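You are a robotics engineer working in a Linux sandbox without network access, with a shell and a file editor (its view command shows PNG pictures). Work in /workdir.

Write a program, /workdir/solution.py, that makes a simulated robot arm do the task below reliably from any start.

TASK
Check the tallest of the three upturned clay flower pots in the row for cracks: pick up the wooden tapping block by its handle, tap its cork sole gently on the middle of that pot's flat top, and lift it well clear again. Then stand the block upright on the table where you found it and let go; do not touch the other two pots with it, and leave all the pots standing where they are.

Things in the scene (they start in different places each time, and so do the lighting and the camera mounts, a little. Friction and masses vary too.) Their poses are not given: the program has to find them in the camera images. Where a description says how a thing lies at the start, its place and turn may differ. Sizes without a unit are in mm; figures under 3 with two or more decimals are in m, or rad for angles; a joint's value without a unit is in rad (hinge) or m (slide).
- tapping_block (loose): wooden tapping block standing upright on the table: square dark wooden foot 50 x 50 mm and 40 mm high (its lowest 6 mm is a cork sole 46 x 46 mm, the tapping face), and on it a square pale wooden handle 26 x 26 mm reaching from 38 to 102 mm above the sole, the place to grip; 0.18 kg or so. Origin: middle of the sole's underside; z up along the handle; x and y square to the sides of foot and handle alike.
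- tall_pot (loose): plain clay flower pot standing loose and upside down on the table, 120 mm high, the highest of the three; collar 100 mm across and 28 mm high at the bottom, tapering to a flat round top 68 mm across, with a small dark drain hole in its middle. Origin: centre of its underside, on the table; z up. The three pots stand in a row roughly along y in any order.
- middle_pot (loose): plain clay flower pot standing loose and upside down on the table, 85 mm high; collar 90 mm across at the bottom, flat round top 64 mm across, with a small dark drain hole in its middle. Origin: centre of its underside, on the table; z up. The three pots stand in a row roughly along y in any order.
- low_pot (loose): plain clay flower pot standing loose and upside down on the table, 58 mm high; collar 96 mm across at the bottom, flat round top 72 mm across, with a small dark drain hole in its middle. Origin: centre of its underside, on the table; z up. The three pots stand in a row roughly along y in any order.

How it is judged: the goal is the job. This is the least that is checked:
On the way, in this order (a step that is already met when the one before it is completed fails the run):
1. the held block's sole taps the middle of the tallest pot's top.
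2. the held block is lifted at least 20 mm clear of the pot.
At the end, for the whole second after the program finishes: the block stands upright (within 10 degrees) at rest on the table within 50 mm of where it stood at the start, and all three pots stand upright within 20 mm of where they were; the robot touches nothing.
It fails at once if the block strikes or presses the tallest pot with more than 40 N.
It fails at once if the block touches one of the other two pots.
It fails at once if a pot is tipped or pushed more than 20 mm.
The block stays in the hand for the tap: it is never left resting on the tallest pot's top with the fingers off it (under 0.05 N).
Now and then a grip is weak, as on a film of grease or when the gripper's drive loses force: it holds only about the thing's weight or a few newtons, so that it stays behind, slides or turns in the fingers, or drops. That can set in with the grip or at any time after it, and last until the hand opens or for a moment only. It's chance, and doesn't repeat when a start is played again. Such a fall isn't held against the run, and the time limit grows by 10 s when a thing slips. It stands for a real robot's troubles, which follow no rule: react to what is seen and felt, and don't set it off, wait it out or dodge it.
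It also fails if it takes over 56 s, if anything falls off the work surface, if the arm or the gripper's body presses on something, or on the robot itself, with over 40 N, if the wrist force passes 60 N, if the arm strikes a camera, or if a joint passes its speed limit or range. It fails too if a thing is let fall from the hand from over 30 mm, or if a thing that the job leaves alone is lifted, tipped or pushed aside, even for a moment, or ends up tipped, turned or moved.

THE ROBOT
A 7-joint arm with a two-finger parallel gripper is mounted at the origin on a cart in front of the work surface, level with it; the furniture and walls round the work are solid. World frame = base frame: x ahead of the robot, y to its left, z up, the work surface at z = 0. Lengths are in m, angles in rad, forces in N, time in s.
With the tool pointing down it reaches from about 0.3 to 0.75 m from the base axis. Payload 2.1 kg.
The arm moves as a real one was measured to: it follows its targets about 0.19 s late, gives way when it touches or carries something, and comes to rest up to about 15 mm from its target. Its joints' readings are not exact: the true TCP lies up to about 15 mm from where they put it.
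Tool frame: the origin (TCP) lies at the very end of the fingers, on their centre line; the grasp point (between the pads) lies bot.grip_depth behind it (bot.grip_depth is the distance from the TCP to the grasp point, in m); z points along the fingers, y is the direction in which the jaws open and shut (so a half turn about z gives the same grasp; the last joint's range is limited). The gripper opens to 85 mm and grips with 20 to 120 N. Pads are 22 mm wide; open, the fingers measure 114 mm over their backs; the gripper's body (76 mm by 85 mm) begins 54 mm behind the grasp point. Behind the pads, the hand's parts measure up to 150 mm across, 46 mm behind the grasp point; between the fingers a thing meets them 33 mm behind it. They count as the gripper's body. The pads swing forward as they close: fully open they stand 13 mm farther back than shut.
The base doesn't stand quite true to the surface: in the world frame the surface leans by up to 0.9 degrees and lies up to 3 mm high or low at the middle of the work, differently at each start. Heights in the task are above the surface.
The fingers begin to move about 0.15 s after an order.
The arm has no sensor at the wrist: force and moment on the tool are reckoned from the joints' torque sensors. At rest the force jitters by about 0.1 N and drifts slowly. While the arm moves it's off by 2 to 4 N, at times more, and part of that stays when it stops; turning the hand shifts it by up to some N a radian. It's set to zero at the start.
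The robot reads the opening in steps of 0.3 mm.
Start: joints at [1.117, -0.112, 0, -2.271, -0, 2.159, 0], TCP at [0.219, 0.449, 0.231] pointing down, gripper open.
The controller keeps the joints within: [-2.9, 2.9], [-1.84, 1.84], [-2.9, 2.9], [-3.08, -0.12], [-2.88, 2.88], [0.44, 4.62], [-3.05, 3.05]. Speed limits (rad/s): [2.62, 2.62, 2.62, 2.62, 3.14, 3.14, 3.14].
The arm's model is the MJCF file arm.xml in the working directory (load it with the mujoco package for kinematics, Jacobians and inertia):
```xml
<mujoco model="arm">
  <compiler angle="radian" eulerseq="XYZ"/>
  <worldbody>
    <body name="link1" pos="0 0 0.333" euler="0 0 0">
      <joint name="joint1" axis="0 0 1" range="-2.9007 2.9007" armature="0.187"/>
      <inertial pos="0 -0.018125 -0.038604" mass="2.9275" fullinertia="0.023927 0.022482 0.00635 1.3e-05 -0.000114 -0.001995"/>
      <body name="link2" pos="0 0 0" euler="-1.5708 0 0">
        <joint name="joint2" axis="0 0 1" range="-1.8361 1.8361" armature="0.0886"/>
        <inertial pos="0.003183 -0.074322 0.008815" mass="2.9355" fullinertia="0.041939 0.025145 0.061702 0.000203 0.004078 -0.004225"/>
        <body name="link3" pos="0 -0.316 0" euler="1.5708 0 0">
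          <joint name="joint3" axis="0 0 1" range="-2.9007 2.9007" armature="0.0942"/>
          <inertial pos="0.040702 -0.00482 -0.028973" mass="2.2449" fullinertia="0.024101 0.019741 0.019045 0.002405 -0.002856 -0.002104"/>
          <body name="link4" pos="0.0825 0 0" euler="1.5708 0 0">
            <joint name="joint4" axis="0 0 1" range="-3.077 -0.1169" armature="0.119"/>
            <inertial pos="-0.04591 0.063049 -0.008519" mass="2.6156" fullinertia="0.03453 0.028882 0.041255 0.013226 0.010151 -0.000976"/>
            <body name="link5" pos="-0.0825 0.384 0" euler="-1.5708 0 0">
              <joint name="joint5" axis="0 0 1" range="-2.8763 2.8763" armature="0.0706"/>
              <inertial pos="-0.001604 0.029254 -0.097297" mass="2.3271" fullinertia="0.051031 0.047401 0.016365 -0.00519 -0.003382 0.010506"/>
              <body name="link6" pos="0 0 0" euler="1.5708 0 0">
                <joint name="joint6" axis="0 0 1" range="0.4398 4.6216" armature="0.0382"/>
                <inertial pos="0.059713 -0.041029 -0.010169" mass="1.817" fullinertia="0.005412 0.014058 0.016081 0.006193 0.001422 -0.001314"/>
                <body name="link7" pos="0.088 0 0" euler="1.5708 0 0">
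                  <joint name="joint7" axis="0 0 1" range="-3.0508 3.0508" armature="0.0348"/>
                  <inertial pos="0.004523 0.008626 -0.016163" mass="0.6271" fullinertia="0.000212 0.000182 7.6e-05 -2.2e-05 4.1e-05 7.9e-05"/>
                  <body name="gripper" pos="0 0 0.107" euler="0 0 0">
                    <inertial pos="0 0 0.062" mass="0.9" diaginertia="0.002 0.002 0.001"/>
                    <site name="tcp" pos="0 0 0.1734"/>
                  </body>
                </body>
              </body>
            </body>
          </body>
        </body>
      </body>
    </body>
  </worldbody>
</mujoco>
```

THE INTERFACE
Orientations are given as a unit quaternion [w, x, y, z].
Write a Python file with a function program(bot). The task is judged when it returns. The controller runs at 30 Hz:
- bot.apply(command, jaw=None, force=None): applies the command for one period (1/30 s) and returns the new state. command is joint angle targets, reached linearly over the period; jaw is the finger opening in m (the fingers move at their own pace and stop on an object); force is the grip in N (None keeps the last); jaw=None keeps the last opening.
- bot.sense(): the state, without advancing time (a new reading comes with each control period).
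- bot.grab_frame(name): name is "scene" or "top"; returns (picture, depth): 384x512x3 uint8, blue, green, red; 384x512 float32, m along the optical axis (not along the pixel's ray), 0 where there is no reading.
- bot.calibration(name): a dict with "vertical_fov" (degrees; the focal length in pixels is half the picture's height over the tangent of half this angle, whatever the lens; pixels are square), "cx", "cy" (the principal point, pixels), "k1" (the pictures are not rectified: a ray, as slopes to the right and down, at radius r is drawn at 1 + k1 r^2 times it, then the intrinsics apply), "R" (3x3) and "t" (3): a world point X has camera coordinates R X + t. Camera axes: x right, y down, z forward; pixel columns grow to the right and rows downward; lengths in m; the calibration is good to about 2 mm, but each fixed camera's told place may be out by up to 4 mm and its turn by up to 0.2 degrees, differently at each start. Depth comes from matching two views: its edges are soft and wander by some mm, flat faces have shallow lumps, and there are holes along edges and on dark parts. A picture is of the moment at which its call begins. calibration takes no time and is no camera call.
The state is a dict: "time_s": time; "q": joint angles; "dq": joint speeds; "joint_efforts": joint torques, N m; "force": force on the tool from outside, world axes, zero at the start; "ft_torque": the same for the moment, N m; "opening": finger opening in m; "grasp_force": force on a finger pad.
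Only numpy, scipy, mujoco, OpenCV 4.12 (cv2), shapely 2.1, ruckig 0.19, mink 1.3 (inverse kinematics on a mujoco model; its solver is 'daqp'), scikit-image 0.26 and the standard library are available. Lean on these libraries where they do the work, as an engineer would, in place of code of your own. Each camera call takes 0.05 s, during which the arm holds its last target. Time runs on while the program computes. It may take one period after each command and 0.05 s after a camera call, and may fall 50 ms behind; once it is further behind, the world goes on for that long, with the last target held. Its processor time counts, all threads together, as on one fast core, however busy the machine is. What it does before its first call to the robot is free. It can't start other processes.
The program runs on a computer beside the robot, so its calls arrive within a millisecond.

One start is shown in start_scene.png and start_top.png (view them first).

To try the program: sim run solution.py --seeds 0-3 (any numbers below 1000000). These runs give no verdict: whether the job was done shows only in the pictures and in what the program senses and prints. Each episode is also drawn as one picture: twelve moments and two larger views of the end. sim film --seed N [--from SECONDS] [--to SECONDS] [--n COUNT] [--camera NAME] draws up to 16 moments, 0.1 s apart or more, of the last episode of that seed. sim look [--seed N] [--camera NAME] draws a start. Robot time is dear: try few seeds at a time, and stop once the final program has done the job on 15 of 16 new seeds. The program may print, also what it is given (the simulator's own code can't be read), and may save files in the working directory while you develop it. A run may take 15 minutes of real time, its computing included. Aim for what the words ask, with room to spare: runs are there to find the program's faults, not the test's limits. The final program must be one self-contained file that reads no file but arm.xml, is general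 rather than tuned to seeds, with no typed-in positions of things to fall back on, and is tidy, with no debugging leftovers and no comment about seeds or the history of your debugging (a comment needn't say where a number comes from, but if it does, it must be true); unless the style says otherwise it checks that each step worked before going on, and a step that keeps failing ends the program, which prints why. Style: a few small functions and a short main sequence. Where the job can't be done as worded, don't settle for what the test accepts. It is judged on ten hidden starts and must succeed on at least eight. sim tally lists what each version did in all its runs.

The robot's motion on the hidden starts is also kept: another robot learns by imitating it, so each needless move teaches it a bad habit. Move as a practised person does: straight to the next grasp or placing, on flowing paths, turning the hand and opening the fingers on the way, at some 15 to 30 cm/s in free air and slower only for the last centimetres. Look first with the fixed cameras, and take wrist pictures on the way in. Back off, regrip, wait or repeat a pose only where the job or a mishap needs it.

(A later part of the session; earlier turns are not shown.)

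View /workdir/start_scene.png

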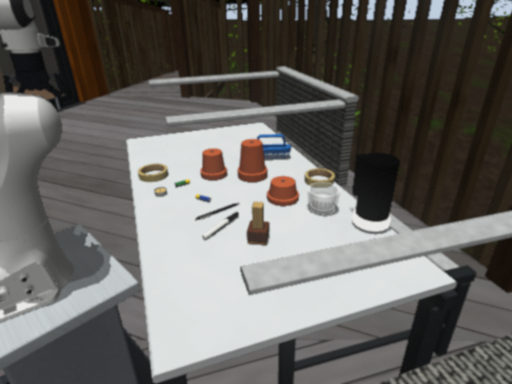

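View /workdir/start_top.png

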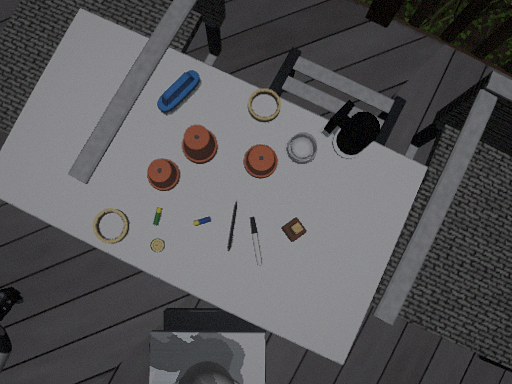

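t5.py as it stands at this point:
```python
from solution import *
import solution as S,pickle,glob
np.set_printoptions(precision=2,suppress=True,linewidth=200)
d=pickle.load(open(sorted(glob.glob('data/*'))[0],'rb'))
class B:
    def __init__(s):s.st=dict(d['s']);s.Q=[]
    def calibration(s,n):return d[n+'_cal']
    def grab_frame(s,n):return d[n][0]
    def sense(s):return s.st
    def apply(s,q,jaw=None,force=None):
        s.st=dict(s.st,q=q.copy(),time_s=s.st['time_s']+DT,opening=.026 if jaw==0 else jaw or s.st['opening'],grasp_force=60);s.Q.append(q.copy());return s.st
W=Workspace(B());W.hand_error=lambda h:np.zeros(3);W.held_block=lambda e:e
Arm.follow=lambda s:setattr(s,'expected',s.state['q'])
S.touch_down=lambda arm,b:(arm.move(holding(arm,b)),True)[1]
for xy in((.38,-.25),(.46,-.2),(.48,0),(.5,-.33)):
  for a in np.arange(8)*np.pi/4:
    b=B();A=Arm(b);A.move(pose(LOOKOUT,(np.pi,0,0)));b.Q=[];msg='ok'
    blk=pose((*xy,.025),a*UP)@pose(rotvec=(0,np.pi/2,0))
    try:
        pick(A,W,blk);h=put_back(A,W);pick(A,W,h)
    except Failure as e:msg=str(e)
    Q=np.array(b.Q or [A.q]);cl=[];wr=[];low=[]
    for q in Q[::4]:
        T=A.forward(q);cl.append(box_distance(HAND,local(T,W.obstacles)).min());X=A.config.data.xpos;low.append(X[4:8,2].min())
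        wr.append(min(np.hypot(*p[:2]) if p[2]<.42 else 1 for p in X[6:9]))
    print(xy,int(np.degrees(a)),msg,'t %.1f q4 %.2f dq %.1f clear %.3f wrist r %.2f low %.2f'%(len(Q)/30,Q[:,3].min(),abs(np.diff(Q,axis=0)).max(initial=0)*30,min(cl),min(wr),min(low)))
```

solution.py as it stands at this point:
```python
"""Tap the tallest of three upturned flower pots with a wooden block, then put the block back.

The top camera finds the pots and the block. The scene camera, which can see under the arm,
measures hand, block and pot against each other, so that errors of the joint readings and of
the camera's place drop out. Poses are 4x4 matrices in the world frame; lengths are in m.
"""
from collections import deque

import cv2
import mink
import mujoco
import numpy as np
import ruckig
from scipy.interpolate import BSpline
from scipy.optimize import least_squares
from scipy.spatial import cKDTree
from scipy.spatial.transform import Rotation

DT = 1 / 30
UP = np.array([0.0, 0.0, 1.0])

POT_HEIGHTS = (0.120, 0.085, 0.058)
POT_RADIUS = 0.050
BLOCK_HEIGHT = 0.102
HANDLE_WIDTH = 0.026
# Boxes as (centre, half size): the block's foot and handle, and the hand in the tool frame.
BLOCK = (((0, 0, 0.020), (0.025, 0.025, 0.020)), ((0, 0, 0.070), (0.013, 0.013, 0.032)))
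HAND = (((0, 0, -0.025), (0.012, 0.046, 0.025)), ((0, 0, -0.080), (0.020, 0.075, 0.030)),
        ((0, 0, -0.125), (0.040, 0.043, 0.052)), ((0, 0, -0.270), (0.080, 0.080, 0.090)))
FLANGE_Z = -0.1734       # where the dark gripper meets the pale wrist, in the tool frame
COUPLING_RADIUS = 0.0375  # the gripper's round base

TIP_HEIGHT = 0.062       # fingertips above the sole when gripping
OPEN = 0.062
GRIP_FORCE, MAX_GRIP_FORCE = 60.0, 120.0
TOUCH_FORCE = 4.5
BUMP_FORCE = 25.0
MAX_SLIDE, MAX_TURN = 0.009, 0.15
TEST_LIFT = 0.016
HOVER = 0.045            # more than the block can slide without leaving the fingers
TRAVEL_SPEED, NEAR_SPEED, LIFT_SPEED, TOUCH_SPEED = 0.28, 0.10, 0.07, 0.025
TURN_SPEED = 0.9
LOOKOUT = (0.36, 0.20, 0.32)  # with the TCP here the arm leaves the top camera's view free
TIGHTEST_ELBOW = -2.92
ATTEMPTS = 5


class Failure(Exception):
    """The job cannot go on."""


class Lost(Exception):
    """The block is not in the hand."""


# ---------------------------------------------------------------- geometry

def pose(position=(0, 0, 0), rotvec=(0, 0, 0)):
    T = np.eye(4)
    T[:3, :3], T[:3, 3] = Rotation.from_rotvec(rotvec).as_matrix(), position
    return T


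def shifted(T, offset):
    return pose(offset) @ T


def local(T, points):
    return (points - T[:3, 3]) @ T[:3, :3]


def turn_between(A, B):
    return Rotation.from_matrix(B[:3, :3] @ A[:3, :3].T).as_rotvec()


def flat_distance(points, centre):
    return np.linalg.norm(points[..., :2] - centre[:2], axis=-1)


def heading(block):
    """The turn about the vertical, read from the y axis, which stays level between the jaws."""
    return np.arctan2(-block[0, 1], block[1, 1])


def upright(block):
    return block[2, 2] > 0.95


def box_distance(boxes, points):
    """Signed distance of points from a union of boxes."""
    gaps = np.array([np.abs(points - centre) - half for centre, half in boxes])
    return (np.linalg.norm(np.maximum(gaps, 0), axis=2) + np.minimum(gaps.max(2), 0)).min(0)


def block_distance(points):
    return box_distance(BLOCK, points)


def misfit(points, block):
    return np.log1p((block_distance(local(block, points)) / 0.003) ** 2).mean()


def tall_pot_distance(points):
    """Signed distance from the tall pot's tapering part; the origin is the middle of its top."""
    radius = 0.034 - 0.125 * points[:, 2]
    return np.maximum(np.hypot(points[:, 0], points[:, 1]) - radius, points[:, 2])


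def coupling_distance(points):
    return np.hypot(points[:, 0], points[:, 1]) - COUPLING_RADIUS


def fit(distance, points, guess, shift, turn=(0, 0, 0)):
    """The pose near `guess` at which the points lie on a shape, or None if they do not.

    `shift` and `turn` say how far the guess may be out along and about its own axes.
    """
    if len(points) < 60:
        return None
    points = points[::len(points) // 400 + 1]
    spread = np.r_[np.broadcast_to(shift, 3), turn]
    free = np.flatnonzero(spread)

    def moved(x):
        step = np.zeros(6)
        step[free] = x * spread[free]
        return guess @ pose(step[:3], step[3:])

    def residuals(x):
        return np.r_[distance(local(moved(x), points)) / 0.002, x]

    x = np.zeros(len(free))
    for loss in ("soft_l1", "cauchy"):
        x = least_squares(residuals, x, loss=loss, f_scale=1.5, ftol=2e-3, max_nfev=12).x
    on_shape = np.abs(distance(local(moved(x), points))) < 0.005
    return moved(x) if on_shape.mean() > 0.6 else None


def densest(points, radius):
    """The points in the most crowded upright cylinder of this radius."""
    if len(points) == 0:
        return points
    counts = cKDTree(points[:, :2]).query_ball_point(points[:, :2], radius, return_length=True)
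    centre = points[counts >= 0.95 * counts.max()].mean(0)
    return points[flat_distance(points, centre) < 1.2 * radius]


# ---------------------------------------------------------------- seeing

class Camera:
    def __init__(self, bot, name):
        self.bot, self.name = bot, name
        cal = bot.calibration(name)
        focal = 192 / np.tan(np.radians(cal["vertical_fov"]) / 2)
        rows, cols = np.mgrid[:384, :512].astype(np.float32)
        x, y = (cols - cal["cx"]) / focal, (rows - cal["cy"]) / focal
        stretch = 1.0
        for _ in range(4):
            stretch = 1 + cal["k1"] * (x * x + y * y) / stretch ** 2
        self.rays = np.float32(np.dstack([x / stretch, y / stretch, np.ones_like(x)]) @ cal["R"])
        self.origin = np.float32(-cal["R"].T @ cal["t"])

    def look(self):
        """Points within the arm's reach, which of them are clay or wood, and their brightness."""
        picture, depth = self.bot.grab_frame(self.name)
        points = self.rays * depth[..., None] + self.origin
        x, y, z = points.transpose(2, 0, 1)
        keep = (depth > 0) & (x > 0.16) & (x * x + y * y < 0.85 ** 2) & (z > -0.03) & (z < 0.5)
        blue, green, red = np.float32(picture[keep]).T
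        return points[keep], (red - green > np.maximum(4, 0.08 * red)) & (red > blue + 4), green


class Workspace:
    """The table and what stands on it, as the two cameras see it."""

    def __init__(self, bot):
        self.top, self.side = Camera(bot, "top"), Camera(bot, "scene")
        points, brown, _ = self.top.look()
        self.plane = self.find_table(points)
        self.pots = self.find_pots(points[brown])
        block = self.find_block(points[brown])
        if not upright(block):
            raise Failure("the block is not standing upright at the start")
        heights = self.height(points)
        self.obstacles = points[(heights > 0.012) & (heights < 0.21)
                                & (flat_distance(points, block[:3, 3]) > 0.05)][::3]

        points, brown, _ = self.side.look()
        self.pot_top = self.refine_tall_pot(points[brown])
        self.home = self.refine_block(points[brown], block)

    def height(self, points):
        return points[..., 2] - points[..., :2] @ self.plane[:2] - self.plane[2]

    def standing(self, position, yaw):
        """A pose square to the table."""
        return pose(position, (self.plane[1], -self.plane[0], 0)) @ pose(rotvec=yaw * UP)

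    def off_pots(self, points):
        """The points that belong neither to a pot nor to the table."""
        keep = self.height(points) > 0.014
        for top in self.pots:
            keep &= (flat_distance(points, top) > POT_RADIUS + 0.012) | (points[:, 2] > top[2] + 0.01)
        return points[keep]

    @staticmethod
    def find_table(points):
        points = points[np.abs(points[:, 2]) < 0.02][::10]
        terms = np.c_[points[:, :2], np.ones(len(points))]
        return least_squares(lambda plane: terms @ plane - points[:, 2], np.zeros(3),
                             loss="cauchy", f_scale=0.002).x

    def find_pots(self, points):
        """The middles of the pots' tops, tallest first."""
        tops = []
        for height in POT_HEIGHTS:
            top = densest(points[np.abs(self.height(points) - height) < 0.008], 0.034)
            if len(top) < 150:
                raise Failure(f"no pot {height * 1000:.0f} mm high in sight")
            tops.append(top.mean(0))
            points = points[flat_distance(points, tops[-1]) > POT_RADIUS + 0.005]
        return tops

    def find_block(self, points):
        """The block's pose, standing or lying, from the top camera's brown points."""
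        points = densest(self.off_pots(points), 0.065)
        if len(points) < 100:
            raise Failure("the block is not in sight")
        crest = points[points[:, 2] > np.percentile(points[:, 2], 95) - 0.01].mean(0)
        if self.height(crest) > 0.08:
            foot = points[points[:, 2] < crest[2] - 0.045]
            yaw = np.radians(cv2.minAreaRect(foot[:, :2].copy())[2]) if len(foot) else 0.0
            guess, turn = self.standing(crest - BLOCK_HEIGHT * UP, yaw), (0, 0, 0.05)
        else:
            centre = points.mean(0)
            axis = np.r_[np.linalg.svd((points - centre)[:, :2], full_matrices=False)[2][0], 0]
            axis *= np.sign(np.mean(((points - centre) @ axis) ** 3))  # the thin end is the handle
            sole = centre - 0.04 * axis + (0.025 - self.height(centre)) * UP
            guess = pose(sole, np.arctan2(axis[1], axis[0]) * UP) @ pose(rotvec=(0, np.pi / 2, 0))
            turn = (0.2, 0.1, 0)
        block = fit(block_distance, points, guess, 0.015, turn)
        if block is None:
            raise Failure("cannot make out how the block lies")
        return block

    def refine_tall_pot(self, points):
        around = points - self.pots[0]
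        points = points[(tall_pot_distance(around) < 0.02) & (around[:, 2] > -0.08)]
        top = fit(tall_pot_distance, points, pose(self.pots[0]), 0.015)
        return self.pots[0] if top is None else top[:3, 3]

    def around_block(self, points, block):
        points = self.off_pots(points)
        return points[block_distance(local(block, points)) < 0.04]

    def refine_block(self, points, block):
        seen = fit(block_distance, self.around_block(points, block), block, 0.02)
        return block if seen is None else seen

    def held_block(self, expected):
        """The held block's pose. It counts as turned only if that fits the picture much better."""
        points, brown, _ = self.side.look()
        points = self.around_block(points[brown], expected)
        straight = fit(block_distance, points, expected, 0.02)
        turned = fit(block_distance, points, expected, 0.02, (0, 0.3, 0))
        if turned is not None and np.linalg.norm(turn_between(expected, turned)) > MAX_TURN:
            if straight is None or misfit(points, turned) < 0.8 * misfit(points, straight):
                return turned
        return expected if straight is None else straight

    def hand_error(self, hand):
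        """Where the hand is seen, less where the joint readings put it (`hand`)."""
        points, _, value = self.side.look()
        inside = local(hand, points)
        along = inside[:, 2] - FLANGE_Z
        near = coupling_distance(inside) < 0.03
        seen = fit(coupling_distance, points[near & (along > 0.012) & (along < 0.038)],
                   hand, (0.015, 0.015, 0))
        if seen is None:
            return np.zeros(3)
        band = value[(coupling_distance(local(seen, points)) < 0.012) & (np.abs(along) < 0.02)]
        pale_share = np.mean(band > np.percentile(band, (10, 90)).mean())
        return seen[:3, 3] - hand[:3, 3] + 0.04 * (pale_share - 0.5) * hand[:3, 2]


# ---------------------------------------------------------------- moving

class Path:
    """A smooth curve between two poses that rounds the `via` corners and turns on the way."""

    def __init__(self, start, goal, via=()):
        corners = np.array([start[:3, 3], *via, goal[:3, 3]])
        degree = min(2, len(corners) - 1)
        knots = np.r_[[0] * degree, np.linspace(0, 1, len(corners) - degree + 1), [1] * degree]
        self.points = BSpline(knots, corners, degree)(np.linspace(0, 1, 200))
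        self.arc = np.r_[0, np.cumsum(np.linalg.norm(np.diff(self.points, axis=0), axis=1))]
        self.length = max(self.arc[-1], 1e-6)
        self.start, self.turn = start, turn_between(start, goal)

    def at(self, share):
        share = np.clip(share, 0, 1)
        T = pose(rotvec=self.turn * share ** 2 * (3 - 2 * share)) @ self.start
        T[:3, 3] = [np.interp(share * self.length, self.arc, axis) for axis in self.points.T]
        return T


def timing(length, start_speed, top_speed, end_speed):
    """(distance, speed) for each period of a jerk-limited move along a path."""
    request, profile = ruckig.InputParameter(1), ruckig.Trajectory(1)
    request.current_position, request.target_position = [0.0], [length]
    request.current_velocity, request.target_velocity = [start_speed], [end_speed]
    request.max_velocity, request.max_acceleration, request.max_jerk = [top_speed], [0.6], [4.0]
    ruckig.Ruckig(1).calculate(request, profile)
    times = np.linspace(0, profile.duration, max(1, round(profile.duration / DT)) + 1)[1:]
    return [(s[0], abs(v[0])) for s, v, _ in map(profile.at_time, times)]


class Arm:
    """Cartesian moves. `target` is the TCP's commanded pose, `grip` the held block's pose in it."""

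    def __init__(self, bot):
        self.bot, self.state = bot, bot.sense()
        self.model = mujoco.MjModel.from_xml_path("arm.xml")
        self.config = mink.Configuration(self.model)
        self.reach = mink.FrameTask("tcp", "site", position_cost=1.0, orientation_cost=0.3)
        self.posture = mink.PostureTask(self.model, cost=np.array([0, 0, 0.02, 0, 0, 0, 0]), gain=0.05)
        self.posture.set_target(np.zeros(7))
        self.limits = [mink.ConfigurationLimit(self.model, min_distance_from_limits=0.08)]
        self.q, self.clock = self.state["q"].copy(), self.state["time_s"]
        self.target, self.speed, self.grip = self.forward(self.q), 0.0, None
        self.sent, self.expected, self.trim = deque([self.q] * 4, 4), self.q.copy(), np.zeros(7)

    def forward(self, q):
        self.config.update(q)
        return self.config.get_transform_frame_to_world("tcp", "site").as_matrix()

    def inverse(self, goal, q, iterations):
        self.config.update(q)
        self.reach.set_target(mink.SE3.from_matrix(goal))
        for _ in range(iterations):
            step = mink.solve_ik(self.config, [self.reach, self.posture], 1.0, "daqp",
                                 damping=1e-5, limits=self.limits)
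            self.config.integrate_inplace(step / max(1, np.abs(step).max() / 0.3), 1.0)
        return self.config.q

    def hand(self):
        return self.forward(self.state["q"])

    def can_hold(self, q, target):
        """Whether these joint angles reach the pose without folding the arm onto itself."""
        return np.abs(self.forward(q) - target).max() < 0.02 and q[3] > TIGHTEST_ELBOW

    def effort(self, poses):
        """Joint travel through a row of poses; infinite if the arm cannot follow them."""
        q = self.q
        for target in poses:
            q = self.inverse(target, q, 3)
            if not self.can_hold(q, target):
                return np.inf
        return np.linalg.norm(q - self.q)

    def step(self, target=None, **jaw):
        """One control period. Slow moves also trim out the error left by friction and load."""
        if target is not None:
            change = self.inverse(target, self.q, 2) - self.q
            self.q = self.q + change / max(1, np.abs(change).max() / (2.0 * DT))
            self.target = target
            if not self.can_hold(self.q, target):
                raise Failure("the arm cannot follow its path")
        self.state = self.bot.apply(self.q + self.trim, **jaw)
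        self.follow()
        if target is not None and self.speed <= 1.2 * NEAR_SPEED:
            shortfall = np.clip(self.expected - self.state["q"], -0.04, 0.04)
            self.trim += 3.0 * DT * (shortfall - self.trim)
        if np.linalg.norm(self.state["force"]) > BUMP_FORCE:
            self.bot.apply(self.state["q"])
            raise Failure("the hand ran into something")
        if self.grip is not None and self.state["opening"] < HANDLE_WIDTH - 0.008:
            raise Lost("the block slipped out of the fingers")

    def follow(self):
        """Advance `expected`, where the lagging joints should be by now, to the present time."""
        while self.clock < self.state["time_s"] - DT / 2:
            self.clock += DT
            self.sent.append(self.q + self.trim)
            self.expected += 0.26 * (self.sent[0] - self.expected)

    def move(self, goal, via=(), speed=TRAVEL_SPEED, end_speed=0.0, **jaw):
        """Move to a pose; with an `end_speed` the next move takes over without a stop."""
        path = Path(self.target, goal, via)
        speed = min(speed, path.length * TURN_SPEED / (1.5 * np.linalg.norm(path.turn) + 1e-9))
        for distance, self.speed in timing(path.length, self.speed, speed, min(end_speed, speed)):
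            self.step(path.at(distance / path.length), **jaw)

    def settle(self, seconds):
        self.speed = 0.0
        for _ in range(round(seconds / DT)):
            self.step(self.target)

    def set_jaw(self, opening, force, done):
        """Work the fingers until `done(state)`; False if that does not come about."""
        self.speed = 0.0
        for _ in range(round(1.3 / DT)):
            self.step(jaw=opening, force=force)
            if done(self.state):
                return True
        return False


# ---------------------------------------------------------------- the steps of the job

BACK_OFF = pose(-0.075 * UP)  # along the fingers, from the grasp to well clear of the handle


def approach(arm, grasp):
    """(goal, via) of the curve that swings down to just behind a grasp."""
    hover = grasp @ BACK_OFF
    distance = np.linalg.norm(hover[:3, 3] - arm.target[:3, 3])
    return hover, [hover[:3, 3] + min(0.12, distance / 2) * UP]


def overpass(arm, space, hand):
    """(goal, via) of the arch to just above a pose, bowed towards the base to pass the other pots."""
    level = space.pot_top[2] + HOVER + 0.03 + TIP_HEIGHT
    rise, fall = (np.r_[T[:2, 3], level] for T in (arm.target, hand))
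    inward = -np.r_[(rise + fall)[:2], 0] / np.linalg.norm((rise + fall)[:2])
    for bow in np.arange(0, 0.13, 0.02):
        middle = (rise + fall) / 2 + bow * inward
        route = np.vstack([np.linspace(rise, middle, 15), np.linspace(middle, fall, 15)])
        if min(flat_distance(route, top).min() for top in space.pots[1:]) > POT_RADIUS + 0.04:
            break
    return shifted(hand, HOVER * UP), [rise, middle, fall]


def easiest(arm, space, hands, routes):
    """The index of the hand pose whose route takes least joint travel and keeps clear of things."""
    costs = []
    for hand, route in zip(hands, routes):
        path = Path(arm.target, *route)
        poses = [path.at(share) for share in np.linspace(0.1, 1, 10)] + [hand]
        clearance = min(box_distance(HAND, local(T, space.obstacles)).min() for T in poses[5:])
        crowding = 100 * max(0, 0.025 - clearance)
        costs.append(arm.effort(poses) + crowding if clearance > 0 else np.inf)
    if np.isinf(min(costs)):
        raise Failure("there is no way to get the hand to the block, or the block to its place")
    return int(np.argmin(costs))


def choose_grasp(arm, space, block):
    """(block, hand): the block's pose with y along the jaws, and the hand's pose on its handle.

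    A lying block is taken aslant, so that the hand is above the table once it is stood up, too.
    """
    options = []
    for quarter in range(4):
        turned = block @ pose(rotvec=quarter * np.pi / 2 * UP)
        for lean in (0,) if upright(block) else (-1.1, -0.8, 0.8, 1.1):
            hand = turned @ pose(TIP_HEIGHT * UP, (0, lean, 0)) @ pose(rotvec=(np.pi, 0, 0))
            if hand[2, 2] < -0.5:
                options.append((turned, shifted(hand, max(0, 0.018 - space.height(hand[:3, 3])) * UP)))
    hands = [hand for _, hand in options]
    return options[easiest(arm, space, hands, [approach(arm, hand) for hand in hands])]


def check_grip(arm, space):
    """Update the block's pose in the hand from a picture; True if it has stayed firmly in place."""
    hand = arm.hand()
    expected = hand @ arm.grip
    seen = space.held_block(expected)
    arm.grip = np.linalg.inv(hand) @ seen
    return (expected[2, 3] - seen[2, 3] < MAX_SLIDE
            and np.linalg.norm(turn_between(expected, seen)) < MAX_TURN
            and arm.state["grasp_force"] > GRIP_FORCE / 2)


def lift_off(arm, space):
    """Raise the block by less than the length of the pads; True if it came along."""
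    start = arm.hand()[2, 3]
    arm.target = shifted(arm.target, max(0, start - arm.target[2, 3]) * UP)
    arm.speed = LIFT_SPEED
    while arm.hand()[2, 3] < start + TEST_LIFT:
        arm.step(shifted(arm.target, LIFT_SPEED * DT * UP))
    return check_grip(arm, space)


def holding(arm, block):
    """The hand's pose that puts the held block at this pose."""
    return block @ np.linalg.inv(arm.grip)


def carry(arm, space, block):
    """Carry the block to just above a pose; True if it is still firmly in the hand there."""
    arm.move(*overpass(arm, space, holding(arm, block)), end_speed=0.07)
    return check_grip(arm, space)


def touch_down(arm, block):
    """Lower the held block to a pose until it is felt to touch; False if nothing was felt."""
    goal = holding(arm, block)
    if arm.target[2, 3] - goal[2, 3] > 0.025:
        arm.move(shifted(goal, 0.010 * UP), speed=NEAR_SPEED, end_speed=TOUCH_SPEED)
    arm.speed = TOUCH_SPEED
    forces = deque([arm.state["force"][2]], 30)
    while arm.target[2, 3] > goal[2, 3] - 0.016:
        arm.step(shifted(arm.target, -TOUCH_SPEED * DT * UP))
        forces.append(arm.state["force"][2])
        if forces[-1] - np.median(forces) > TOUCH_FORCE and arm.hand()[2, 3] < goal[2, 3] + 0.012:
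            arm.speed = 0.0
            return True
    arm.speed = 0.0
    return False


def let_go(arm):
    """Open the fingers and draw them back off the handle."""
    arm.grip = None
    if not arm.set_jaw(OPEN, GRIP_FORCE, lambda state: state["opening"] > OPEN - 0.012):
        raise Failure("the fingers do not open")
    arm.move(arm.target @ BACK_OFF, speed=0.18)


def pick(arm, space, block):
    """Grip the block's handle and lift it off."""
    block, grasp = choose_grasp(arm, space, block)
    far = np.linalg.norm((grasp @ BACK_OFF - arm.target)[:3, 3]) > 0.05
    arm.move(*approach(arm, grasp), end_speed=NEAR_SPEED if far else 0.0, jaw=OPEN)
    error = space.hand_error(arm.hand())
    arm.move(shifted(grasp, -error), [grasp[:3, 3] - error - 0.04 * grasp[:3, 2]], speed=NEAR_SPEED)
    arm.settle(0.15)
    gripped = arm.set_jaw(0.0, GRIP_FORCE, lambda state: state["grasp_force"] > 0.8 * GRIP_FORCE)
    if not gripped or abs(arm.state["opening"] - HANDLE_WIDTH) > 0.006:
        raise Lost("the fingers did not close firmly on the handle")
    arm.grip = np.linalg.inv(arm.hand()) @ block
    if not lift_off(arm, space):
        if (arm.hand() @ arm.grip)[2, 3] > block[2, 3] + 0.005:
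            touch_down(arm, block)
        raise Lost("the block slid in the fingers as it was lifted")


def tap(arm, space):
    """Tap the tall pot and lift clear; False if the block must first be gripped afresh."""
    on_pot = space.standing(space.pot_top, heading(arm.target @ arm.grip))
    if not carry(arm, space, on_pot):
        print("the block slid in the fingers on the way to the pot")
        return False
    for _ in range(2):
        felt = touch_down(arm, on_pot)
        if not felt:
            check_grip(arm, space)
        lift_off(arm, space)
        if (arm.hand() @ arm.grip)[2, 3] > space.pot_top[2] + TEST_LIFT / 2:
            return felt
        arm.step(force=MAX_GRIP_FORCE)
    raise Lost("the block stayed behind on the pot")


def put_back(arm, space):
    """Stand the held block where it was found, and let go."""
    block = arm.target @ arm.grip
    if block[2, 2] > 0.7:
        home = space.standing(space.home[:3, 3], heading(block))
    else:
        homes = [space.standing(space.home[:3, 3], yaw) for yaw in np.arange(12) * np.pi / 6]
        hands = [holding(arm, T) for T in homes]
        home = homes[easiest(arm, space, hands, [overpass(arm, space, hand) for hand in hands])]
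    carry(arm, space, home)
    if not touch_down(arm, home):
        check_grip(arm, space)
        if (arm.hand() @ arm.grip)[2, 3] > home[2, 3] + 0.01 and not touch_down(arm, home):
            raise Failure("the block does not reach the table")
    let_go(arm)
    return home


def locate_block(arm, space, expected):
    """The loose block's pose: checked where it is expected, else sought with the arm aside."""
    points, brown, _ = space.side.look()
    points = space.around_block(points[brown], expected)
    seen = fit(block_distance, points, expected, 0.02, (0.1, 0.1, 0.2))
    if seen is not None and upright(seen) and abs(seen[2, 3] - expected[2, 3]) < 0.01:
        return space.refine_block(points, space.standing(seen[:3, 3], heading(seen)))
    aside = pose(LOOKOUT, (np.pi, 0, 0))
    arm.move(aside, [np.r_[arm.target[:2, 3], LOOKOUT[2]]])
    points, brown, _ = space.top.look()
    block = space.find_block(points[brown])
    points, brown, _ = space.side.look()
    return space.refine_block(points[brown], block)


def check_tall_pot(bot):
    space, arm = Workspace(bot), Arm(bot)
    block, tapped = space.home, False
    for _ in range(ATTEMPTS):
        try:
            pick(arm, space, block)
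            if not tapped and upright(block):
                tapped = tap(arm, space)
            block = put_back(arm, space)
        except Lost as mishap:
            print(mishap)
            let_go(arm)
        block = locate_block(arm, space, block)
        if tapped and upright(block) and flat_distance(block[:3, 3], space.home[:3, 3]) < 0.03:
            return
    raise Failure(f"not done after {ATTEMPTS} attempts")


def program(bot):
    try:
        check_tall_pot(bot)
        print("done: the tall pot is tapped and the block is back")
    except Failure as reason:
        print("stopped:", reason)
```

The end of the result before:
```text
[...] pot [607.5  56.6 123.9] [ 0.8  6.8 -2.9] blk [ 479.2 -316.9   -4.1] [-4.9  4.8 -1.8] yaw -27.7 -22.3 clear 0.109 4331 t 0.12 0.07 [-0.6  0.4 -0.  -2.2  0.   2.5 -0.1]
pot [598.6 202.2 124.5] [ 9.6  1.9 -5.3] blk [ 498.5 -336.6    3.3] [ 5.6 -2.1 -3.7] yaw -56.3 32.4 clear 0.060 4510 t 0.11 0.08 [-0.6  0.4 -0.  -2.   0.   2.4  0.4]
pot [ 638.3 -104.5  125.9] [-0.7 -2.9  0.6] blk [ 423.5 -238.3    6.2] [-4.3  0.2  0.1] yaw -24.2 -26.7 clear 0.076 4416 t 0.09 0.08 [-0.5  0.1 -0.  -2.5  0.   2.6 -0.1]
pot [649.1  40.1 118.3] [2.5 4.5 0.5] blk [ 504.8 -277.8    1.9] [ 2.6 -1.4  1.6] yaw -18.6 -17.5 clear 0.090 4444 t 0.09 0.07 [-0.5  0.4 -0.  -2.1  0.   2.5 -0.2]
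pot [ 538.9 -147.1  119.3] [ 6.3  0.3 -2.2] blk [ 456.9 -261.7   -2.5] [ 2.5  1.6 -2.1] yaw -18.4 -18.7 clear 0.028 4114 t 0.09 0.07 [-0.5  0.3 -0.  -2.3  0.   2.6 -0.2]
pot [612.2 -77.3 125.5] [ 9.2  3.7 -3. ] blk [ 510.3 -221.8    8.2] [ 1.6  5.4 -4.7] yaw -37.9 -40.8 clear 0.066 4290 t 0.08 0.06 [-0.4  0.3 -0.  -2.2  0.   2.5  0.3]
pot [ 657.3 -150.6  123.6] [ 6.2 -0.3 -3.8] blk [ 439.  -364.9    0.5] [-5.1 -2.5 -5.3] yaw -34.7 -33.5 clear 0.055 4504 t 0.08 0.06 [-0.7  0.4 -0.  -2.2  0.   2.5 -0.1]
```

```bash
cd /workdir; python3 - <<'E'
s=open('solution.py').read()
s=s.replace("def can_hold(self, q, target):","def can_hold(self, q, target, margin=0.0):").replace("q[3] > TIGHTEST_ELBOW","q[3] > TIGHTEST_ELBOW + margin").replace("if not self.can_hold(q, target):","if not self.can_hold(q, target, margin=0.02):").replace("TIGHTEST_ELBOW = -2.92","TIGHTEST_ELBOW = -2.94")
open('solution.py','w').write(s)
t=open('t5.py').read();t=t[:t.index('for xy in')]+'''
for xy in((.36,-.39),(.38,-.3),(.36,-.2),(.45,-.39),(.56,-.36),(.52,-.2)):
  for a in (0,.5,1.):
   for pot in((.69,.21,.12),(.54,-.1,.12)):
    b=B();A=Arm(b);msg='ok';W.home=pose((*xy,0),a*UP);W.pot_top=np.array(pot)
    try: pick(A,W,W.home);tap(A,W);put_back(A,W)
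    except (Failure,Lost) as e:msg=str(e)
    Q=np.array(b.Q or [A.q]);print(xy,a,pot,msg,'t %.1f q4 %.2f %.2f dq %.1f q7 %.1f'%(len(Q)/30,Q[:,3].min(),Q[:,3].max(),abs(np.diff(Q,axis=0)).max(initial=0)*30,Q[-1,6]))
'''
open('t6.py','w').write(t)
E
OMP_NUM_THREADS=1 python3 t6.py
```

```text
(0.36, -0.39) 0 (0.69, 0.21, 0.12) ok t 15.0 q4 -2.85 -1.34 dq 1.1 q7 0.7
(0.36, -0.39) 0 (0.54, -0.1, 0.12) ok t 12.7 q4 -2.85 -2.11 dq 0.7 q7 0.7
(0.36, -0.39) 0.5 (0.69, 0.21, 0.12) ok t 14.3 q4 -2.85 -1.34 dq 1.1 q7 0.2
(0.36, -0.39) 0.5 (0.54, -0.1, 0.12) ok t 11.9 q4 -2.85 -2.11 dq 0.8 q7 0.2
(0.36, -0.39) 1.0 (0.69, 0.21, 0.12) ok t 13.8 q4 -2.85 -1.34 dq 1.1 q7 -0.3
(0.36, -0.39) 1.0 (0.54, -0.1, 0.12) ok t 11.5 q4 -2.85 -2.11 dq 1.0 q7 -0.3
(0.38, -0.3) 0 (0.69, 0.21, 0.12) ok t 12.9 q4 -2.81 -1.34 dq 1.0 q7 -0.7
(0.38, -0.3) 0 (0.54, -0.1, 0.12) ok t 10.6 q4 -2.81 -2.11 dq 0.9 q7 -0.7
(0.38, -0.3) 0.5 (0.69, 0.21, 0.12) ok t 13.6 q4 -2.81 -1.34 dq 1.0 q7 0.4
(0.38, -0.3) 0.5 (0.54, -0.1, 0.12) ok t 11.3 q4 -2.81 -2.11 dq 0.7 q7 0.4
(0.38, -0.3) 1.0 (0.69, 0.21, 0.12) ok t 12.9 q4 -2.81 -1.34 dq 1.0 q7 -0.1
(0.38, -0.3) 1.0 (0.54, -0.1, 0.12) ok t 10.6 q4 -2.81 -2.11 dq 0.9 q7 -0.1
(0.36, -0.2) 0 (0.69, 0.21, 0.12) ok t 12.0 q4 -2.82 -1.34 dq 1.1 q7 -0.5
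(0.36, -0.2) 0 (0.54, -0.1, 0.12) ok t 9.9 q4 -2.82 -2.11 dq 0.9 q7 -0.5
(0.36, -0.2) 0.5 (0.69, 0.21, 0.12) ok t 13.0 q4 -2.82 -1.34 dq 1.1 q7 0.5
(0.36, -0.2) 0.5 (0.54, -0.1, 0.12) ok t 11.0 q4 -2.82 -2.11 dq 0.8 q7 0.5
(0.36, -0.2) 1.0 (0.69, 0.21, 0.12) ok t 12.3 q4 -2.82 -1.34 dq 1.1 q7 0.0
(0.36, -0.2) 1.0 (0.54, -0.1, 0.12) ok t 10.2 q4 -2.82 -2.11 dq 0.8 q7 0.0
(0.45, -0.39) 0 (0.69, 0.21, 0.12) ok t 13.7 q4 -2.76 -1.34 dq 1.0 q7 -0.7
(0.45, -0.39) 0 (0.54, -0.1, 0.12) ok t 11.3 q4 -2.76 -1.97 dq 0.8 q7 -0.7
(0.45, -0.39) 0.5 (0.69, 0.21, 0.12) ok t 14.1 q4 -2.76 -1.34 dq 1.0 q7 0.3
(0.45, -0.39) 0.5 (0.54, -0.1, 0.12) ok t 11.6 q4 -2.76 -1.97 dq 0.7 q7 0.3
(0.45, -0.39) 1.0 (0.69, 0.21, 0.12) ok t 13.7 q4 -2.76 -1.34 dq 1.0 q7 -0.2
(0.45, -0.39) 1.0 (0.54, -0.1, 0.12) ok t 11.3 q4 -2.76 -1.97 dq 0.8 q7 -0.2
(0.56, -0.36) 0 (0.69, 0.21, 0.12) ok t 13.4 q4 -2.64 -1.34 dq 1.0 q7 -0.6
(0.56, -0.36) 0 (0.54, -0.1, 0.12) ok t 11.1 q4 -2.64 -1.72 dq 0.9 q7 -0.6
(0.56, -0.36) 0.5 (0.69, 0.21, 0.12) ok t 13.4 q4 -2.64 -1.34 dq 1.0 q7 -1.1
(0.56, -0.36) 0.5 (0.54, -0.1, 0.12) ok t 11.1 q4 -2.64 -1.72 dq 0.9 q7 -1.1
(0.56, -0.36) 1.0 (0.69, 0.21, 0.12) ok t 13.4 q4 -2.64 -1.34 dq 1.0 q7 -0.0
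(0.56, -0.36) 1.0 (0.54, -0.1, 0.12) ok t 11.1 q4 -2.64 -1.72 dq 0.9 q7 -0.0
(0.52, -0.2) 0 (0.69, 0.21, 0.12) ok t 11.8 q4 -2.61 -1.34 dq 1.1 q7 -0.4
(0.52, -0.2) 0 (0.54, -0.1, 0.12) ok t 9.5 q4 -2.61 -2.09 dq 0.7 q7 -0.4
(0.52, -0.2) 0.5 (0.69, 0.21, 0.12) ok t 12.6 q4 -2.60 -1.34 dq 1.1 q7 0.7
(0.52, -0.2) 0.5 (0.54, -0.1, 0.12) ok t 10.4 q4 -2.60 -2.09 dq 0.7 q7 0.7
(0.52, -0.2) 1.0 (0.69, 0.21, 0.12) ok t 11.9 q4 -2.61 -1.34 dq 1.1 q7 0.2
(0.52, -0.2) 1.0 (0.54, -0.1, 0.12) ok t 9.6 q4 -2.61 -2.09 dq 0.7 q7 0.2
```

```bash
cd /workdir; mk(){ cat solution.py wrap.txt inj.txt > $1; echo "DELAY,DUR,JAW=$2" >> $1; }
mk injB.py 1.35,.3,.04; mk injC.py 0.7,.3,.04; mk injD.py 0,.6,.028
for f in injC.py injD.py; do sed -i "s/    if not hasattr(s,'t0') and st\['grasp_force'\]>45: s.t0=t/    if not hasattr(s,'t0') and N[0]>=2: s.t0=t/" $f; cat >> $f <<'E'
N=[0];_lo=lift_off
def lift_off(a,s):
    N[0]+=1;return _lo(a,s)
E
done; sed -i 's/^DELAY,DUR,JAW=0.7/DELAY,DUR,JAW=1.75/' injC.py
sim run injB.py --seeds 11; sim run injC.py --seeds 14-15; sim run injD.py --seeds 16
```

```text
seed 11: ran (12.98 s)
  peaks (forces smoothed over 0.04 s; joint_speed as a share of its limit): {'wrist_N': 3.77, 'joint_speed': 0.26}
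  printed:
    hand error [-4.7  4.4  4.7] home [ 395.  -304.5   -4.4] pot [618.8 -12.1 114.8]
    6.38-6.38 check_grip True [-8.1  4.6 56.7] [-9.6  3.2 55.6] 59 
    0.10-6.38 pick None
    the block slipped out of the fingers
    9.17-11.58 locate_block [ 383.  -190.2   22.4]
    stopped: there is no way to get the hand to the block, or the block to its place
seed 11 drawn, picture: /workdir/pics/film_26_11.png
1 run
seed 14: ran (31.83 s, 0.18 s of it while the program computed)
  peaks (forces smoothed over 0.04 s; joint_speed as a share of its limit): {'wrist_N': 4.96, 'joint_speed': 0.63}
  printed:
    hand error [-3.7  9.5  6.9] home [ 498.  -276.7    2.3] pot [604.  191.8 117.1]
    6.63-6.63 check_grip True [-12.    3.4  54.9] [-12.5   1.8  55.8] 59 
    0.10-6.63 pick None
    9.25-9.25 check_grip True [-12.5   1.8  55.8] [-9.6  7.4 55.8] 59 
    9.25-10.53 touch_down True off [3.2 0.4 3.5] tilt [-0.  0.  0.]
    11.10-11.10 check_grip True [-9.6  7.4 55.8] [-10.4   9.8  52.6] 59 
    the block slipped out of the fingers
    14.32-16.93 locate_block [ 427.8 -181.8   33.6]
    hand error [0. 0. 0.] home [ 498.  -276.7    2.3] pot [604.  191.8 117.1]
    23.22-23.22 check_grip True [-55.3   2.   27.8] [-56.6   5.8  26.6] 60 
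    16.93-23.22 pick None
    27.77-27.77 check_grip True [-56.6   5.8  26.6] [-48.3  -8.2  24. ] 60 
    27.77-29.28 touch_down True off [ 2.7 -1.4 -0.4] tilt [0.2 0.6 0. ]
    30.48-30.48 locate_block [ 501.4 -276.6    3.1]
    done: the tall pot is tapped and the block is back
seed 15: ran (17.55 s)
  peaks (forces smoothed over 0.04 s; joint_speed as a share of its limit): {'wrist_N': 5.27, 'joint_speed': 0.31}
  printed:
    hand error [-3.3  1.7  1.8] home [ 484.  -407.7   -5.2] pot [597.4   5.1 119.2]
    5.95-5.95 check_grip True [-5.7  0.1 59.7] [-5.4 -1.7 57.1] 57 
    0.10-5.95 pick None
    8.37-8.37 check_grip True [-5.4 -1.7 57.1] [-8.4  5.4 59.8] 57 
    8.37-9.58 touch_down True off [ 2.6 -0.4  0.9] tilt [-0.1 -0.   0.1]
    10.15-10.15 check_grip True [-8.4  5.4 59.8] [-8.1  6.7 59.4] 57 
    the block slipped out of the fingers
    13.33-16.15 locate_block [ 339.5 -227.1   29.3]
    stopped: there is no way to get the hand to the block, or the block to its place
seed 14 drawn, picture: /workdir/pics/film_28_14.png
seed 15 drawn, picture: /workdir/pics/film_28_15.png
2 run
seed 16: ran (15.28 s, 0.05 s of it while the program computed)
  peaks (forces smoothed over 0.04 s; joint_speed as a share of its limit): {'wrist_N': 5.67, 'joint_speed': 0.22}
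  printed:
    hand error [1.9 3.9 6.7] home [ 538.1 -307.2    1.8] pot [ 573.  -145.2  123.4]
    6.47-6.47 check_grip True [-4.4 -1.  53.1] [-3.8 -1.6 52.3] 54 
    0.10-6.47 pick None
    8.08-8.08 check_grip True [-3.8 -1.6 52.3] [-0.3 -0.9 51.7] 54 
    8.08-9.37 touch_down True off [-0.5 -1.5 -1. ] tilt [ 0.2 -0.  -0.1]
    9.93-9.93 check_grip True [-0.3 -0.9 51.7] [-2.5 -0.4 51.8] 58 
    11.55-11.55 check_grip True [-2.5 -0.4 51.8] [-4.  -2.3 51.9] 54 
    11.55-12.73 touch_down True off [ 0.2 -0.1  1.3] tilt [ 0.1 -0.  -0. ]
    13.93-13.93 locate_block [ 538.3 -308.     2.4]
    done: the tall pot is tapped and the block is back
seed 16 drawn, picture: /workdir/pics/film_29_16.png
1 run
```

```bash
cd /workdir; python3 - <<'E'
s=open('solution.py').read()
def R(a,b):
    global s
    assert s.count(a)==1,a
    s=s.replace(a,b)
def between(a,b,new):
    global s
    i=s.index(a);j=s.index(b,i);s=s[:i]+new+s[j:]
between("def easiest(","def check_grip",'''def cost(arm, space, hand, route):
    """How awkward a route to a hand pose is; infinite if it is blocked or out of reach."""
    path = Path(arm.target, *route)
    poses = [path.at(share) for share in np.linspace(0.1, 1, 10)] + [hand]
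    clearance = min(box_distance(HAND, local(T, space.obstacles)).min() for T in poses[5:])
    if clearance <= 0:
        return np.inf
    return arm.effort(poses) + 0.5 * np.linalg.norm(path.turn) + 100 * max(0, 0.025 - clearance)


def cheapest(options, what):
    """The best of (cost, option) pairs."""
    price, option = min(options, key=lambda pair: pair[0])
    if np.isinf(price):
        raise Failure(f"there is no free way to {what}")
    return option


def grasps(arm, space, block, leans):
    """(cost, (block, hand)) for grasps on the handle that lean from its axis by these angles.

    The block's pose is turned by quarters so that its y axis lies along the jaws.
    """
    for quarter, lean in product(range(4), leans):
        turned = block @ pose(rotvec=quarter * np.pi / 2 * UP)
        for side in {lean, -lean}:
            hand = turned @ pose(TIP_HEIGHT * UP, (0, side, 0)) @ pose(rotvec=(np.pi, 0, 0))
            if hand[2, 2] < -0.5:
                hand = shifted(hand, max(0, 0.018 - space.height(hand[:3, 3])) * UP)
                yield cost(arm, space, hand, approach(arm, hand)), (turned, hand)


def choose_grasp(arm, space, block):
    """A standing block is taken from above; a fallen one aslant or, failing that, from above."""
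    options = list(grasps(arm, space, block, [0.0] if upright(block) else SLANTS))
    if not upright(block) and all(np.isinf(price) for price, _ in options):
        options += grasps(arm, space, block, [np.pi / 2])
    return cheapest(options, "grasp the block")


def choose_place(arm, space):
    """The pose at its home to set the held block down in.

    A fallen block held aslant is stood up. Held from above it can only be laid down again,
    which is done so that it can next be taken aslant.
    """
    block, home = arm.target @ arm.grip, space.home[:3, 3]
    if block[2, 2] > 0.7:
        return space.standing(home, heading(block))
    options = []
    for yaw in np.arange(12) * np.pi / 6:
        place, later = space.standing(home, yaw), 0.0
        if abs(arm.grip[2, 2]) < 0.25:
            lie = (0, -np.sign(block[2, 0]) * np.pi / 2, 0)
            place = place @ pose(0.025 * UP, lie) @ pose(-0.04 * UP)
            later = min(price for price, _ in grasps(arm, space, place, SLANTS[1:]))
        hand = holding(arm, place)
        options.append((cost(arm, space, hand, overpass(arm, space, hand)) + later, place))
    return cheapest(options, "set the block down")


''')
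between('''    """Stand the held block where it was found''',"    carry(arm, space, home)",'''    """Set the held block down where it was found and let go; return its pose there."""
    home = choose_place(arm, space)
''')
R("from collections import deque\n","from collections import deque\nfrom itertools import product\n")
R("OPEN = 0.062","SLANTS = (0.8, 1.1)      # leans of the hand that keep it off the table as a block is stood up\nOPEN = 0.062")
R("TURN_SPEED = 0.9","TURN_SPEED = 1.0")
R('''    if seen is not None and upright(seen) and abs(seen[2, 3] - expected[2, 3]) < 0.01:
        return space.refine_block(points, space.standing(seen[:3, 3], heading(seen)))
''','''    if seen is not None and seen[:3, 2] @ expected[:3, 2] > 0.95 and abs((seen - expected)[2, 3]) < 0.01:
        if upright(seen):
            return space.refine_block(points, space.standing(seen[:3, 3], heading(seen)))
        return space.refine_block(points, expected)
''')
R("ATTEMPTS = 5","ATTEMPTS = 6")
open('solution.py','w').write(s)
t=open('t5.py').read().replace("pick(A,W,blk);h=put_back(A,W);pick(A,W,h)","pick(A,W,blk);h=put_back(A,W);pick(A,W,h)\n        if not upright(h):msg='relaid';h=put_back(A,W);pick(A,W,h)")
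open('t5.py','w').write(t)
E
OMP_NUM_THREADS=1 python3 t5.py; sed -i 's/(.56,-.36)/(.48,-.42)/' t6.py;OMP_NUM_THREADS=1 python3 t6.py | awk 'NR%2'
```

```text
(0.38, -0.25) 0 ok t 12.7 q4 -2.49 dq 1.9 clear 0.044 wrist r 0.38 low 0.18
(0.38, -0.25) 45 the arm cannot follow its path t 5.2 q4 -2.67 dq 2.0 clear 0.032 wrist r 0.41 low 0.27
(0.38, -0.25) 90 the arm cannot follow its path t 6.9 q4 -2.81 dq 2.0 clear 0.026 wrist r 0.28 low 0.23
(0.38, -0.25) 135 the arm cannot follow its path t 13.2 q4 -2.89 dq 2.0 clear 0.001 wrist r 0.26 low 0.19
(0.38, -0.25) 180 the arm cannot follow its path t 7.7 q4 -2.72 dq 2.0 clear 0.061 wrist r 0.31 low 0.30
(0.38, -0.25) 225 ok t 13.7 q4 -2.66 dq 1.4 clear 0.006 wrist r 0.35 low 0.18
(0.38, -0.25) 270 ok t 12.5 q4 -2.52 dq 1.7 clear 0.001 wrist r 0.39 low 0.18
(0.38, -0.25) 315 ok t 12.4 q4 -2.47 dq 2.0 clear 0.044 wrist r 0.38 low 0.18
(0.46, -0.2) 0 ok t 12.7 q4 -2.48 dq 1.7 clear 0.000 wrist r 0.38 low 0.18
(0.46, -0.2) 45 the arm cannot follow its path t 5.1 q4 -2.64 dq 2.0 clear 0.004 wrist r 0.43 low 0.27
(0.46, -0.2) 90 ok t 13.0 q4 -2.79 dq 1.8 clear 0.007 wrist r 0.29 low 0.18
(0.46, -0.2) 135 the arm cannot follow its path t 5.9 q4 -2.93 dq 2.0 clear 0.006 wrist r 0.24 low 0.27
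(0.46, -0.2) 180 the arm cannot follow its path t 7.4 q4 -2.62 dq 2.0 clear 0.022 wrist r 0.35 low 0.30
(0.46, -0.2) 225 ok t 13.6 q4 -2.59 dq 1.4 clear 0.044 wrist r 0.37 low 0.18
(0.46, -0.2) 270 ok t 12.4 q4 -2.46 dq 1.6 clear 0.044 wrist r 0.39 low 0.18
(0.46, -0.2) 315 ok t 12.3 q4 -2.46 dq 1.8 clear 0.022 wrist r 0.39 low 0.18
(0.48, 0) 0 relaid t 18.6 q4 -2.49 dq 1.8 clear 0.009 wrist r 0.38 low 0.18
(0.48, 0) 45 the arm cannot follow its path t 11.0 q4 -2.61 dq 2.0 clear 0.010 wrist r 0.43 low 0.27
(0.48, 0) 90 the arm cannot follow its path t 6.0 q4 -2.81 dq 2.0 clear 0.019 wrist r 0.39 low 0.27
(0.48, 0) 135 ok t 12.8 q4 -2.79 dq 1.8 clear 0.013 wrist r 0.28 low 0.18
(0.48, 0) 180 the arm cannot follow its path t 13.0 q4 -2.89 dq 2.0 clear 0.003 wrist r 0.26 low 0.19
(0.48, 0) 225 ok t 13.6 q4 -2.79 dq 1.9 clear 0.013 wrist r 0.28 low 0.18
(0.48, 0) 270 ok t 12.4 q4 -2.44 dq 1.3 clear 0.005 wrist r 0.39 low 0.18
(0.48, 0) 315 relaid t 18.0 q4 -2.46 dq 1.9 clear 0.002 wrist r 0.39 low 0.18
(0.5, -0.33) 0 relaid t 19.0 q4 -2.49 dq 1.8 clear 0.000 wrist r 0.38 low 0.18
(0.5, -0.33) 45 there is no free way to grasp the block t 0.0 q4 -2.37 dq 0.0 clear 0.245 wrist r 1.00 low 0.60
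(0.5, -0.33) 90 ok t 10.9 q4 -2.40 dq 1.6 clear 0.024 wrist r 0.43 low 0.23
(0.5, -0.33) 135 ok t 13.9 q4 -2.80 dq 2.0 clear 0.053 wrist r 0.29 low 0.18
(0.5, -0.33) 180 ok t 12.9 q4 -2.80 dq 1.8 clear 0.044 wrist r 0.31 low 0.18
(0.5, -0.33) 225 relaid t 18.4 q4 -2.51 dq 1.5 clear 0.044 wrist r 0.40 low 0.18
(0.5, -0.33) 270 relaid t 18.4 q4 -2.47 dq 1.6 clear 0.044 wrist r 0.39 low 0.18
(0.5, -0.33) 315 relaid t 18.8 q4 -2.47 dq 1.9 clear 0.018 wrist r 0.38 low 0.18
(0.36, -0.39) 0 (0.69, 0.21, 0.12) ok t 13.8 q4 -2.85 -1.34 dq 1.1 q7 -0.8
(0.36, -0.39) 0.5 (0.69, 0.21, 0.12) ok t 13.8 q4 -2.86 -1.34 dq 1.1 q7 -1.3
(0.36, -0.39) 1.0 (0.69, 0.21, 0.12) ok t 13.8 q4 -2.86 -1.34 dq 1.1 q7 -1.8
(0.38, -0.3) 0 (0.69, 0.21, 0.12) ok t 12.9 q4 -2.81 -1.34 dq 1.0 q7 -0.7
(0.38, -0.3) 0.5 (0.69, 0.21, 0.12) ok t 12.9 q4 -2.81 -1.34 dq 1.0 q7 -1.2
(0.38, -0.3) 1.0 (0.69, 0.21, 0.12) ok t 12.9 q4 -2.81 -1.34 dq 1.0 q7 -1.7
(0.36, -0.2) 0 (0.69, 0.21, 0.12) ok t 12.0 q4 -2.82 -1.34 dq 1.1 q7 -0.5
(0.36, -0.2) 0.5 (0.69, 0.21, 0.12) ok t 12.0 q4 -2.82 -1.34 dq 1.1 q7 -1.0
(0.36, -0.2) 1.0 (0.69, 0.21, 0.12) ok t 12.0 q4 -2.82 -1.34 dq 1.1 q7 -1.5
(0.45, -0.39) 0 (0.69, 0.21, 0.12) ok t 13.7 q4 -2.76 -1.34 dq 1.0 q7 -0.7
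(0.45, -0.39) 0.5 (0.69, 0.21, 0.12) ok t 13.7 q4 -2.76 -1.34 dq 1.0 q7 -1.2
(0.45, -0.39) 1.0 (0.69, 0.21, 0.12) ok t 13.7 q4 -2.76 -1.34 dq 1.0 q7 -1.7
(0.48, -0.42) 0 (0.69, 0.21, 0.12) ok t 14.0 q4 -2.73 -1.34 dq 1.0 q7 -0.7
(0.48, -0.42) 0.5 (0.69, 0.21, 0.12) ok t 14.0 q4 -2.73 -1.34 dq 1.0 q7 -1.2
(0.48, -0.42) 1.0 (0.69, 0.21, 0.12) ok t 14.0 q4 -2.73 -1.34 dq 1.0 q7 -1.7
(0.52, -0.2) 0 (0.69, 0.21, 0.12) ok t 11.8 q4 -2.61 -1.34 dq 1.1 q7 -0.4
(0.52, -0.2) 0.5 (0.69, 0.21, 0.12) ok t 11.8 q4 -2.61 -1.34 dq 1.1 q7 -0.9
(0.52, -0.2) 1.0 (0.69, 0.21, 0.12) ok t 11.8 q4 -2.61 -1.34 dq 1.1 q7 -1.4
```

```bash
cd /workdir; python3 - <<'E'
s=open('solution.py').read()
def R(a,b):
    global s
    assert s.count(a)==1,a
    s=s.replace(a,b)
i=s.index("    def step(");j=s.index("        if np.linalg.norm(self.state[\"force\"]) > BUMP")
s=s[:i]+'''    def step(self, target, **jaw):
        """Advance to a nearby pose in one period, or in more if a joint would be too fast."""
        q = self.inverse(target, self.q, 2)
        if not self.can_hold(q, target):
            raise Failure("the arm cannot follow its path")
        self.target = target
        periods = 1 + int(np.abs(q - self.q).max() / (JOINT_SPEED * DT))
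        for self.q in np.linspace(self.q, q, periods + 1)[1:]:
            self.send(**jaw)
        if self.speed <= 1.2 * NEAR_SPEED:  # slow moves trim out what friction and load hold back
            shortfall = np.clip(self.expected - self.state["q"], -0.04, 0.04)
            self.trim += 3.0 * DT * (shortfall - self.trim)

    def send(self, **jaw):
        """One control period, watching for a collision and for the loss of the block."""
        self.state = self.bot.apply(self.q + self.trim, **jaw)
        self.follow()
'''+s[j:]
R("self.step(jaw=opening, force=force)","self.send(jaw=opening, force=force)")
R("arm.step(force=MAX_GRIP_FORCE)","arm.send(force=MAX_GRIP_FORCE)")
R("TURN_SPEED = 1.0","TURN_SPEED, JOINT_SPEED = 1.0, 1.8")
R("TIGHTEST_ELBOW + margin","TIGHTEST_ELBOW + margin")
R("margin=0.02","margin=0.04")
open('solution.py','w').write(s)
E
OMP_NUM_THREADS=1 python3 t5.py | cut -c1-110
mk(){ cat solution.py wrap.txt inj.txt > $1; echo "DELAY,DUR,JAW=$2" >> $1; }
mk injB.py 1.35,.3,.04; mk injC.py 1.75,.3,.04; mk injD.py 0,.95,.028
for f in injC.py injD.py; do sed -i "s/    if not hasattr(s,'t0') and st\['grasp_force'\]>45: s.t0=t/    if not hasattr(s,'t0') and N[0]>=2: s.t0=t/" $f; cat >> $f <<'E'
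N=[0];_lo=lift_off
def lift_off(a,s):
    N[0]+=1;return _lo(a,s)
E
done; sed -i 's/DELAY,DUR,JAW=0,.95/DELAY,DUR,JAW=0,.7/;s/JAW=0,.7,.028/JAW=0,.7,.0295/' injD.py
```

```text
(0.38, -0.25) 0 ok t 12.9 q4 -2.49 dq 1.8 clear 0.044 wrist r 0.38 low 0.18
(0.38, -0.25) 45 ok t 12.5 q4 -2.79 dq 1.7 clear 0.032 wrist r 0.29 low 0.18
(0.38, -0.25) 90 ok t 15.1 q4 -2.81 dq 1.8 clear 0.026 wrist r 0.26 low 0.23
(0.38, -0.25) 135 relaid t 19.8 q4 -2.75 dq 1.7 clear 0.024 wrist r 0.30 low 0.18
(0.38, -0.25) 180 relaid t 20.5 q4 -2.79 dq 1.8 clear 0.060 wrist r 0.29 low 0.18
(0.38, -0.25) 225 ok t 13.7 q4 -2.66 dq 1.4 clear 0.006 wrist r 0.35 low 0.18
(0.38, -0.25) 270 ok t 12.5 q4 -2.52 dq 1.7 clear 0.001 wrist r 0.39 low 0.18
(0.38, -0.25) 315 ok t 12.7 q4 -2.47 dq 1.8 clear 0.044 wrist r 0.39 low 0.18
(0.46, -0.2) 0 ok t 12.7 q4 -2.48 dq 1.7 clear 0.000 wrist r 0.38 low 0.18
(0.46, -0.2) 45 ok t 12.5 q4 -2.79 dq 1.7 clear 0.004 wrist r 0.29 low 0.18
(0.46, -0.2) 90 ok t 13.1 q4 -2.79 dq 1.8 clear 0.007 wrist r 0.29 low 0.18
(0.46, -0.2) 135 relaid t 19.6 q4 -2.67 dq 1.7 clear 0.012 wrist r 0.33 low 0.18
(0.46, -0.2) 180 relaid t 20.2 q4 -2.79 dq 1.8 clear 0.022 wrist r 0.29 low 0.18
(0.46, -0.2) 225 ok t 13.6 q4 -2.59 dq 1.4 clear 0.044 wrist r 0.37 low 0.18
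(0.46, -0.2) 270 ok t 12.4 q4 -2.46 dq 1.6 clear 0.044 wrist r 0.39 low 0.18
(0.46, -0.2) 315 ok t 12.4 q4 -2.46 dq 1.8 clear 0.022 wrist r 0.39 low 0.18
(0.48, 0) 0 relaid t 18.7 q4 -2.49 dq 1.8 clear 0.009 wrist r 0.38 low 0.18
(0.48, 0) 45 relaid t 18.2 q4 -2.79 dq 1.8 clear 0.010 wrist r 0.29 low 0.18
(0.48, 0) 90 ok t 13.5 q4 -2.81 dq 1.7 clear 0.019 wrist r 0.29 low 0.18
(0.48, 0) 135 ok t 12.8 q4 -2.79 dq 1.8 clear 0.013 wrist r 0.28 low 0.18
(0.48, 0) 180 the arm cannot follow its path t 13.3 q4 -2.89 dq 1.8 clear 0.004 wrist r 0.26 low 0.19
(0.48, 0) 225 ok t 13.8 q4 -2.79 dq 1.8 clear 0.013 wrist r 0.28 low 0.18
(0.48, 0) 270 ok t 12.4 q4 -2.44 dq 1.3 clear 0.005 wrist r 0.39 low 0.18
(0.48, 0) 315 relaid t 18.1 q4 -2.46 dq 1.8 clear 0.002 wrist r 0.39 low 0.18
(0.5, -0.33) 0 relaid t 19.1 q4 -2.49 dq 1.8 clear 0.000 wrist r 0.38 low 0.18
(0.5, -0.33) 45 there is no free way to grasp the block t 0.0 q4 -2.37 dq 0.0 clear 0.245 wrist r 1.00 low 0.6
(0.5, -0.33) 90 ok t 10.9 q4 -2.40 dq 1.6 clear 0.024 wrist r 0.43 low 0.23
(0.5, -0.33) 135 ok t 14.2 q4 -2.80 dq 1.7 clear 0.053 wrist r 0.29 low 0.18
(0.5, -0.33) 180 ok t 12.9 q4 -2.80 dq 1.8 clear 0.044 wrist r 0.31 low 0.18
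(0.5, -0.33) 225 relaid t 18.4 q4 -2.51 dq 1.5 clear 0.044 wrist r 0.40 low 0.18
(0.5, -0.33) 270 relaid t 18.4 q4 -2.47 dq 1.6 clear 0.044 wrist r 0.39 low 0.18
(0.5, -0.33) 315 relaid t 19.0 q4 -2.47 dq 1.8 clear 0.018 wrist r 0.39 low 0.18
```

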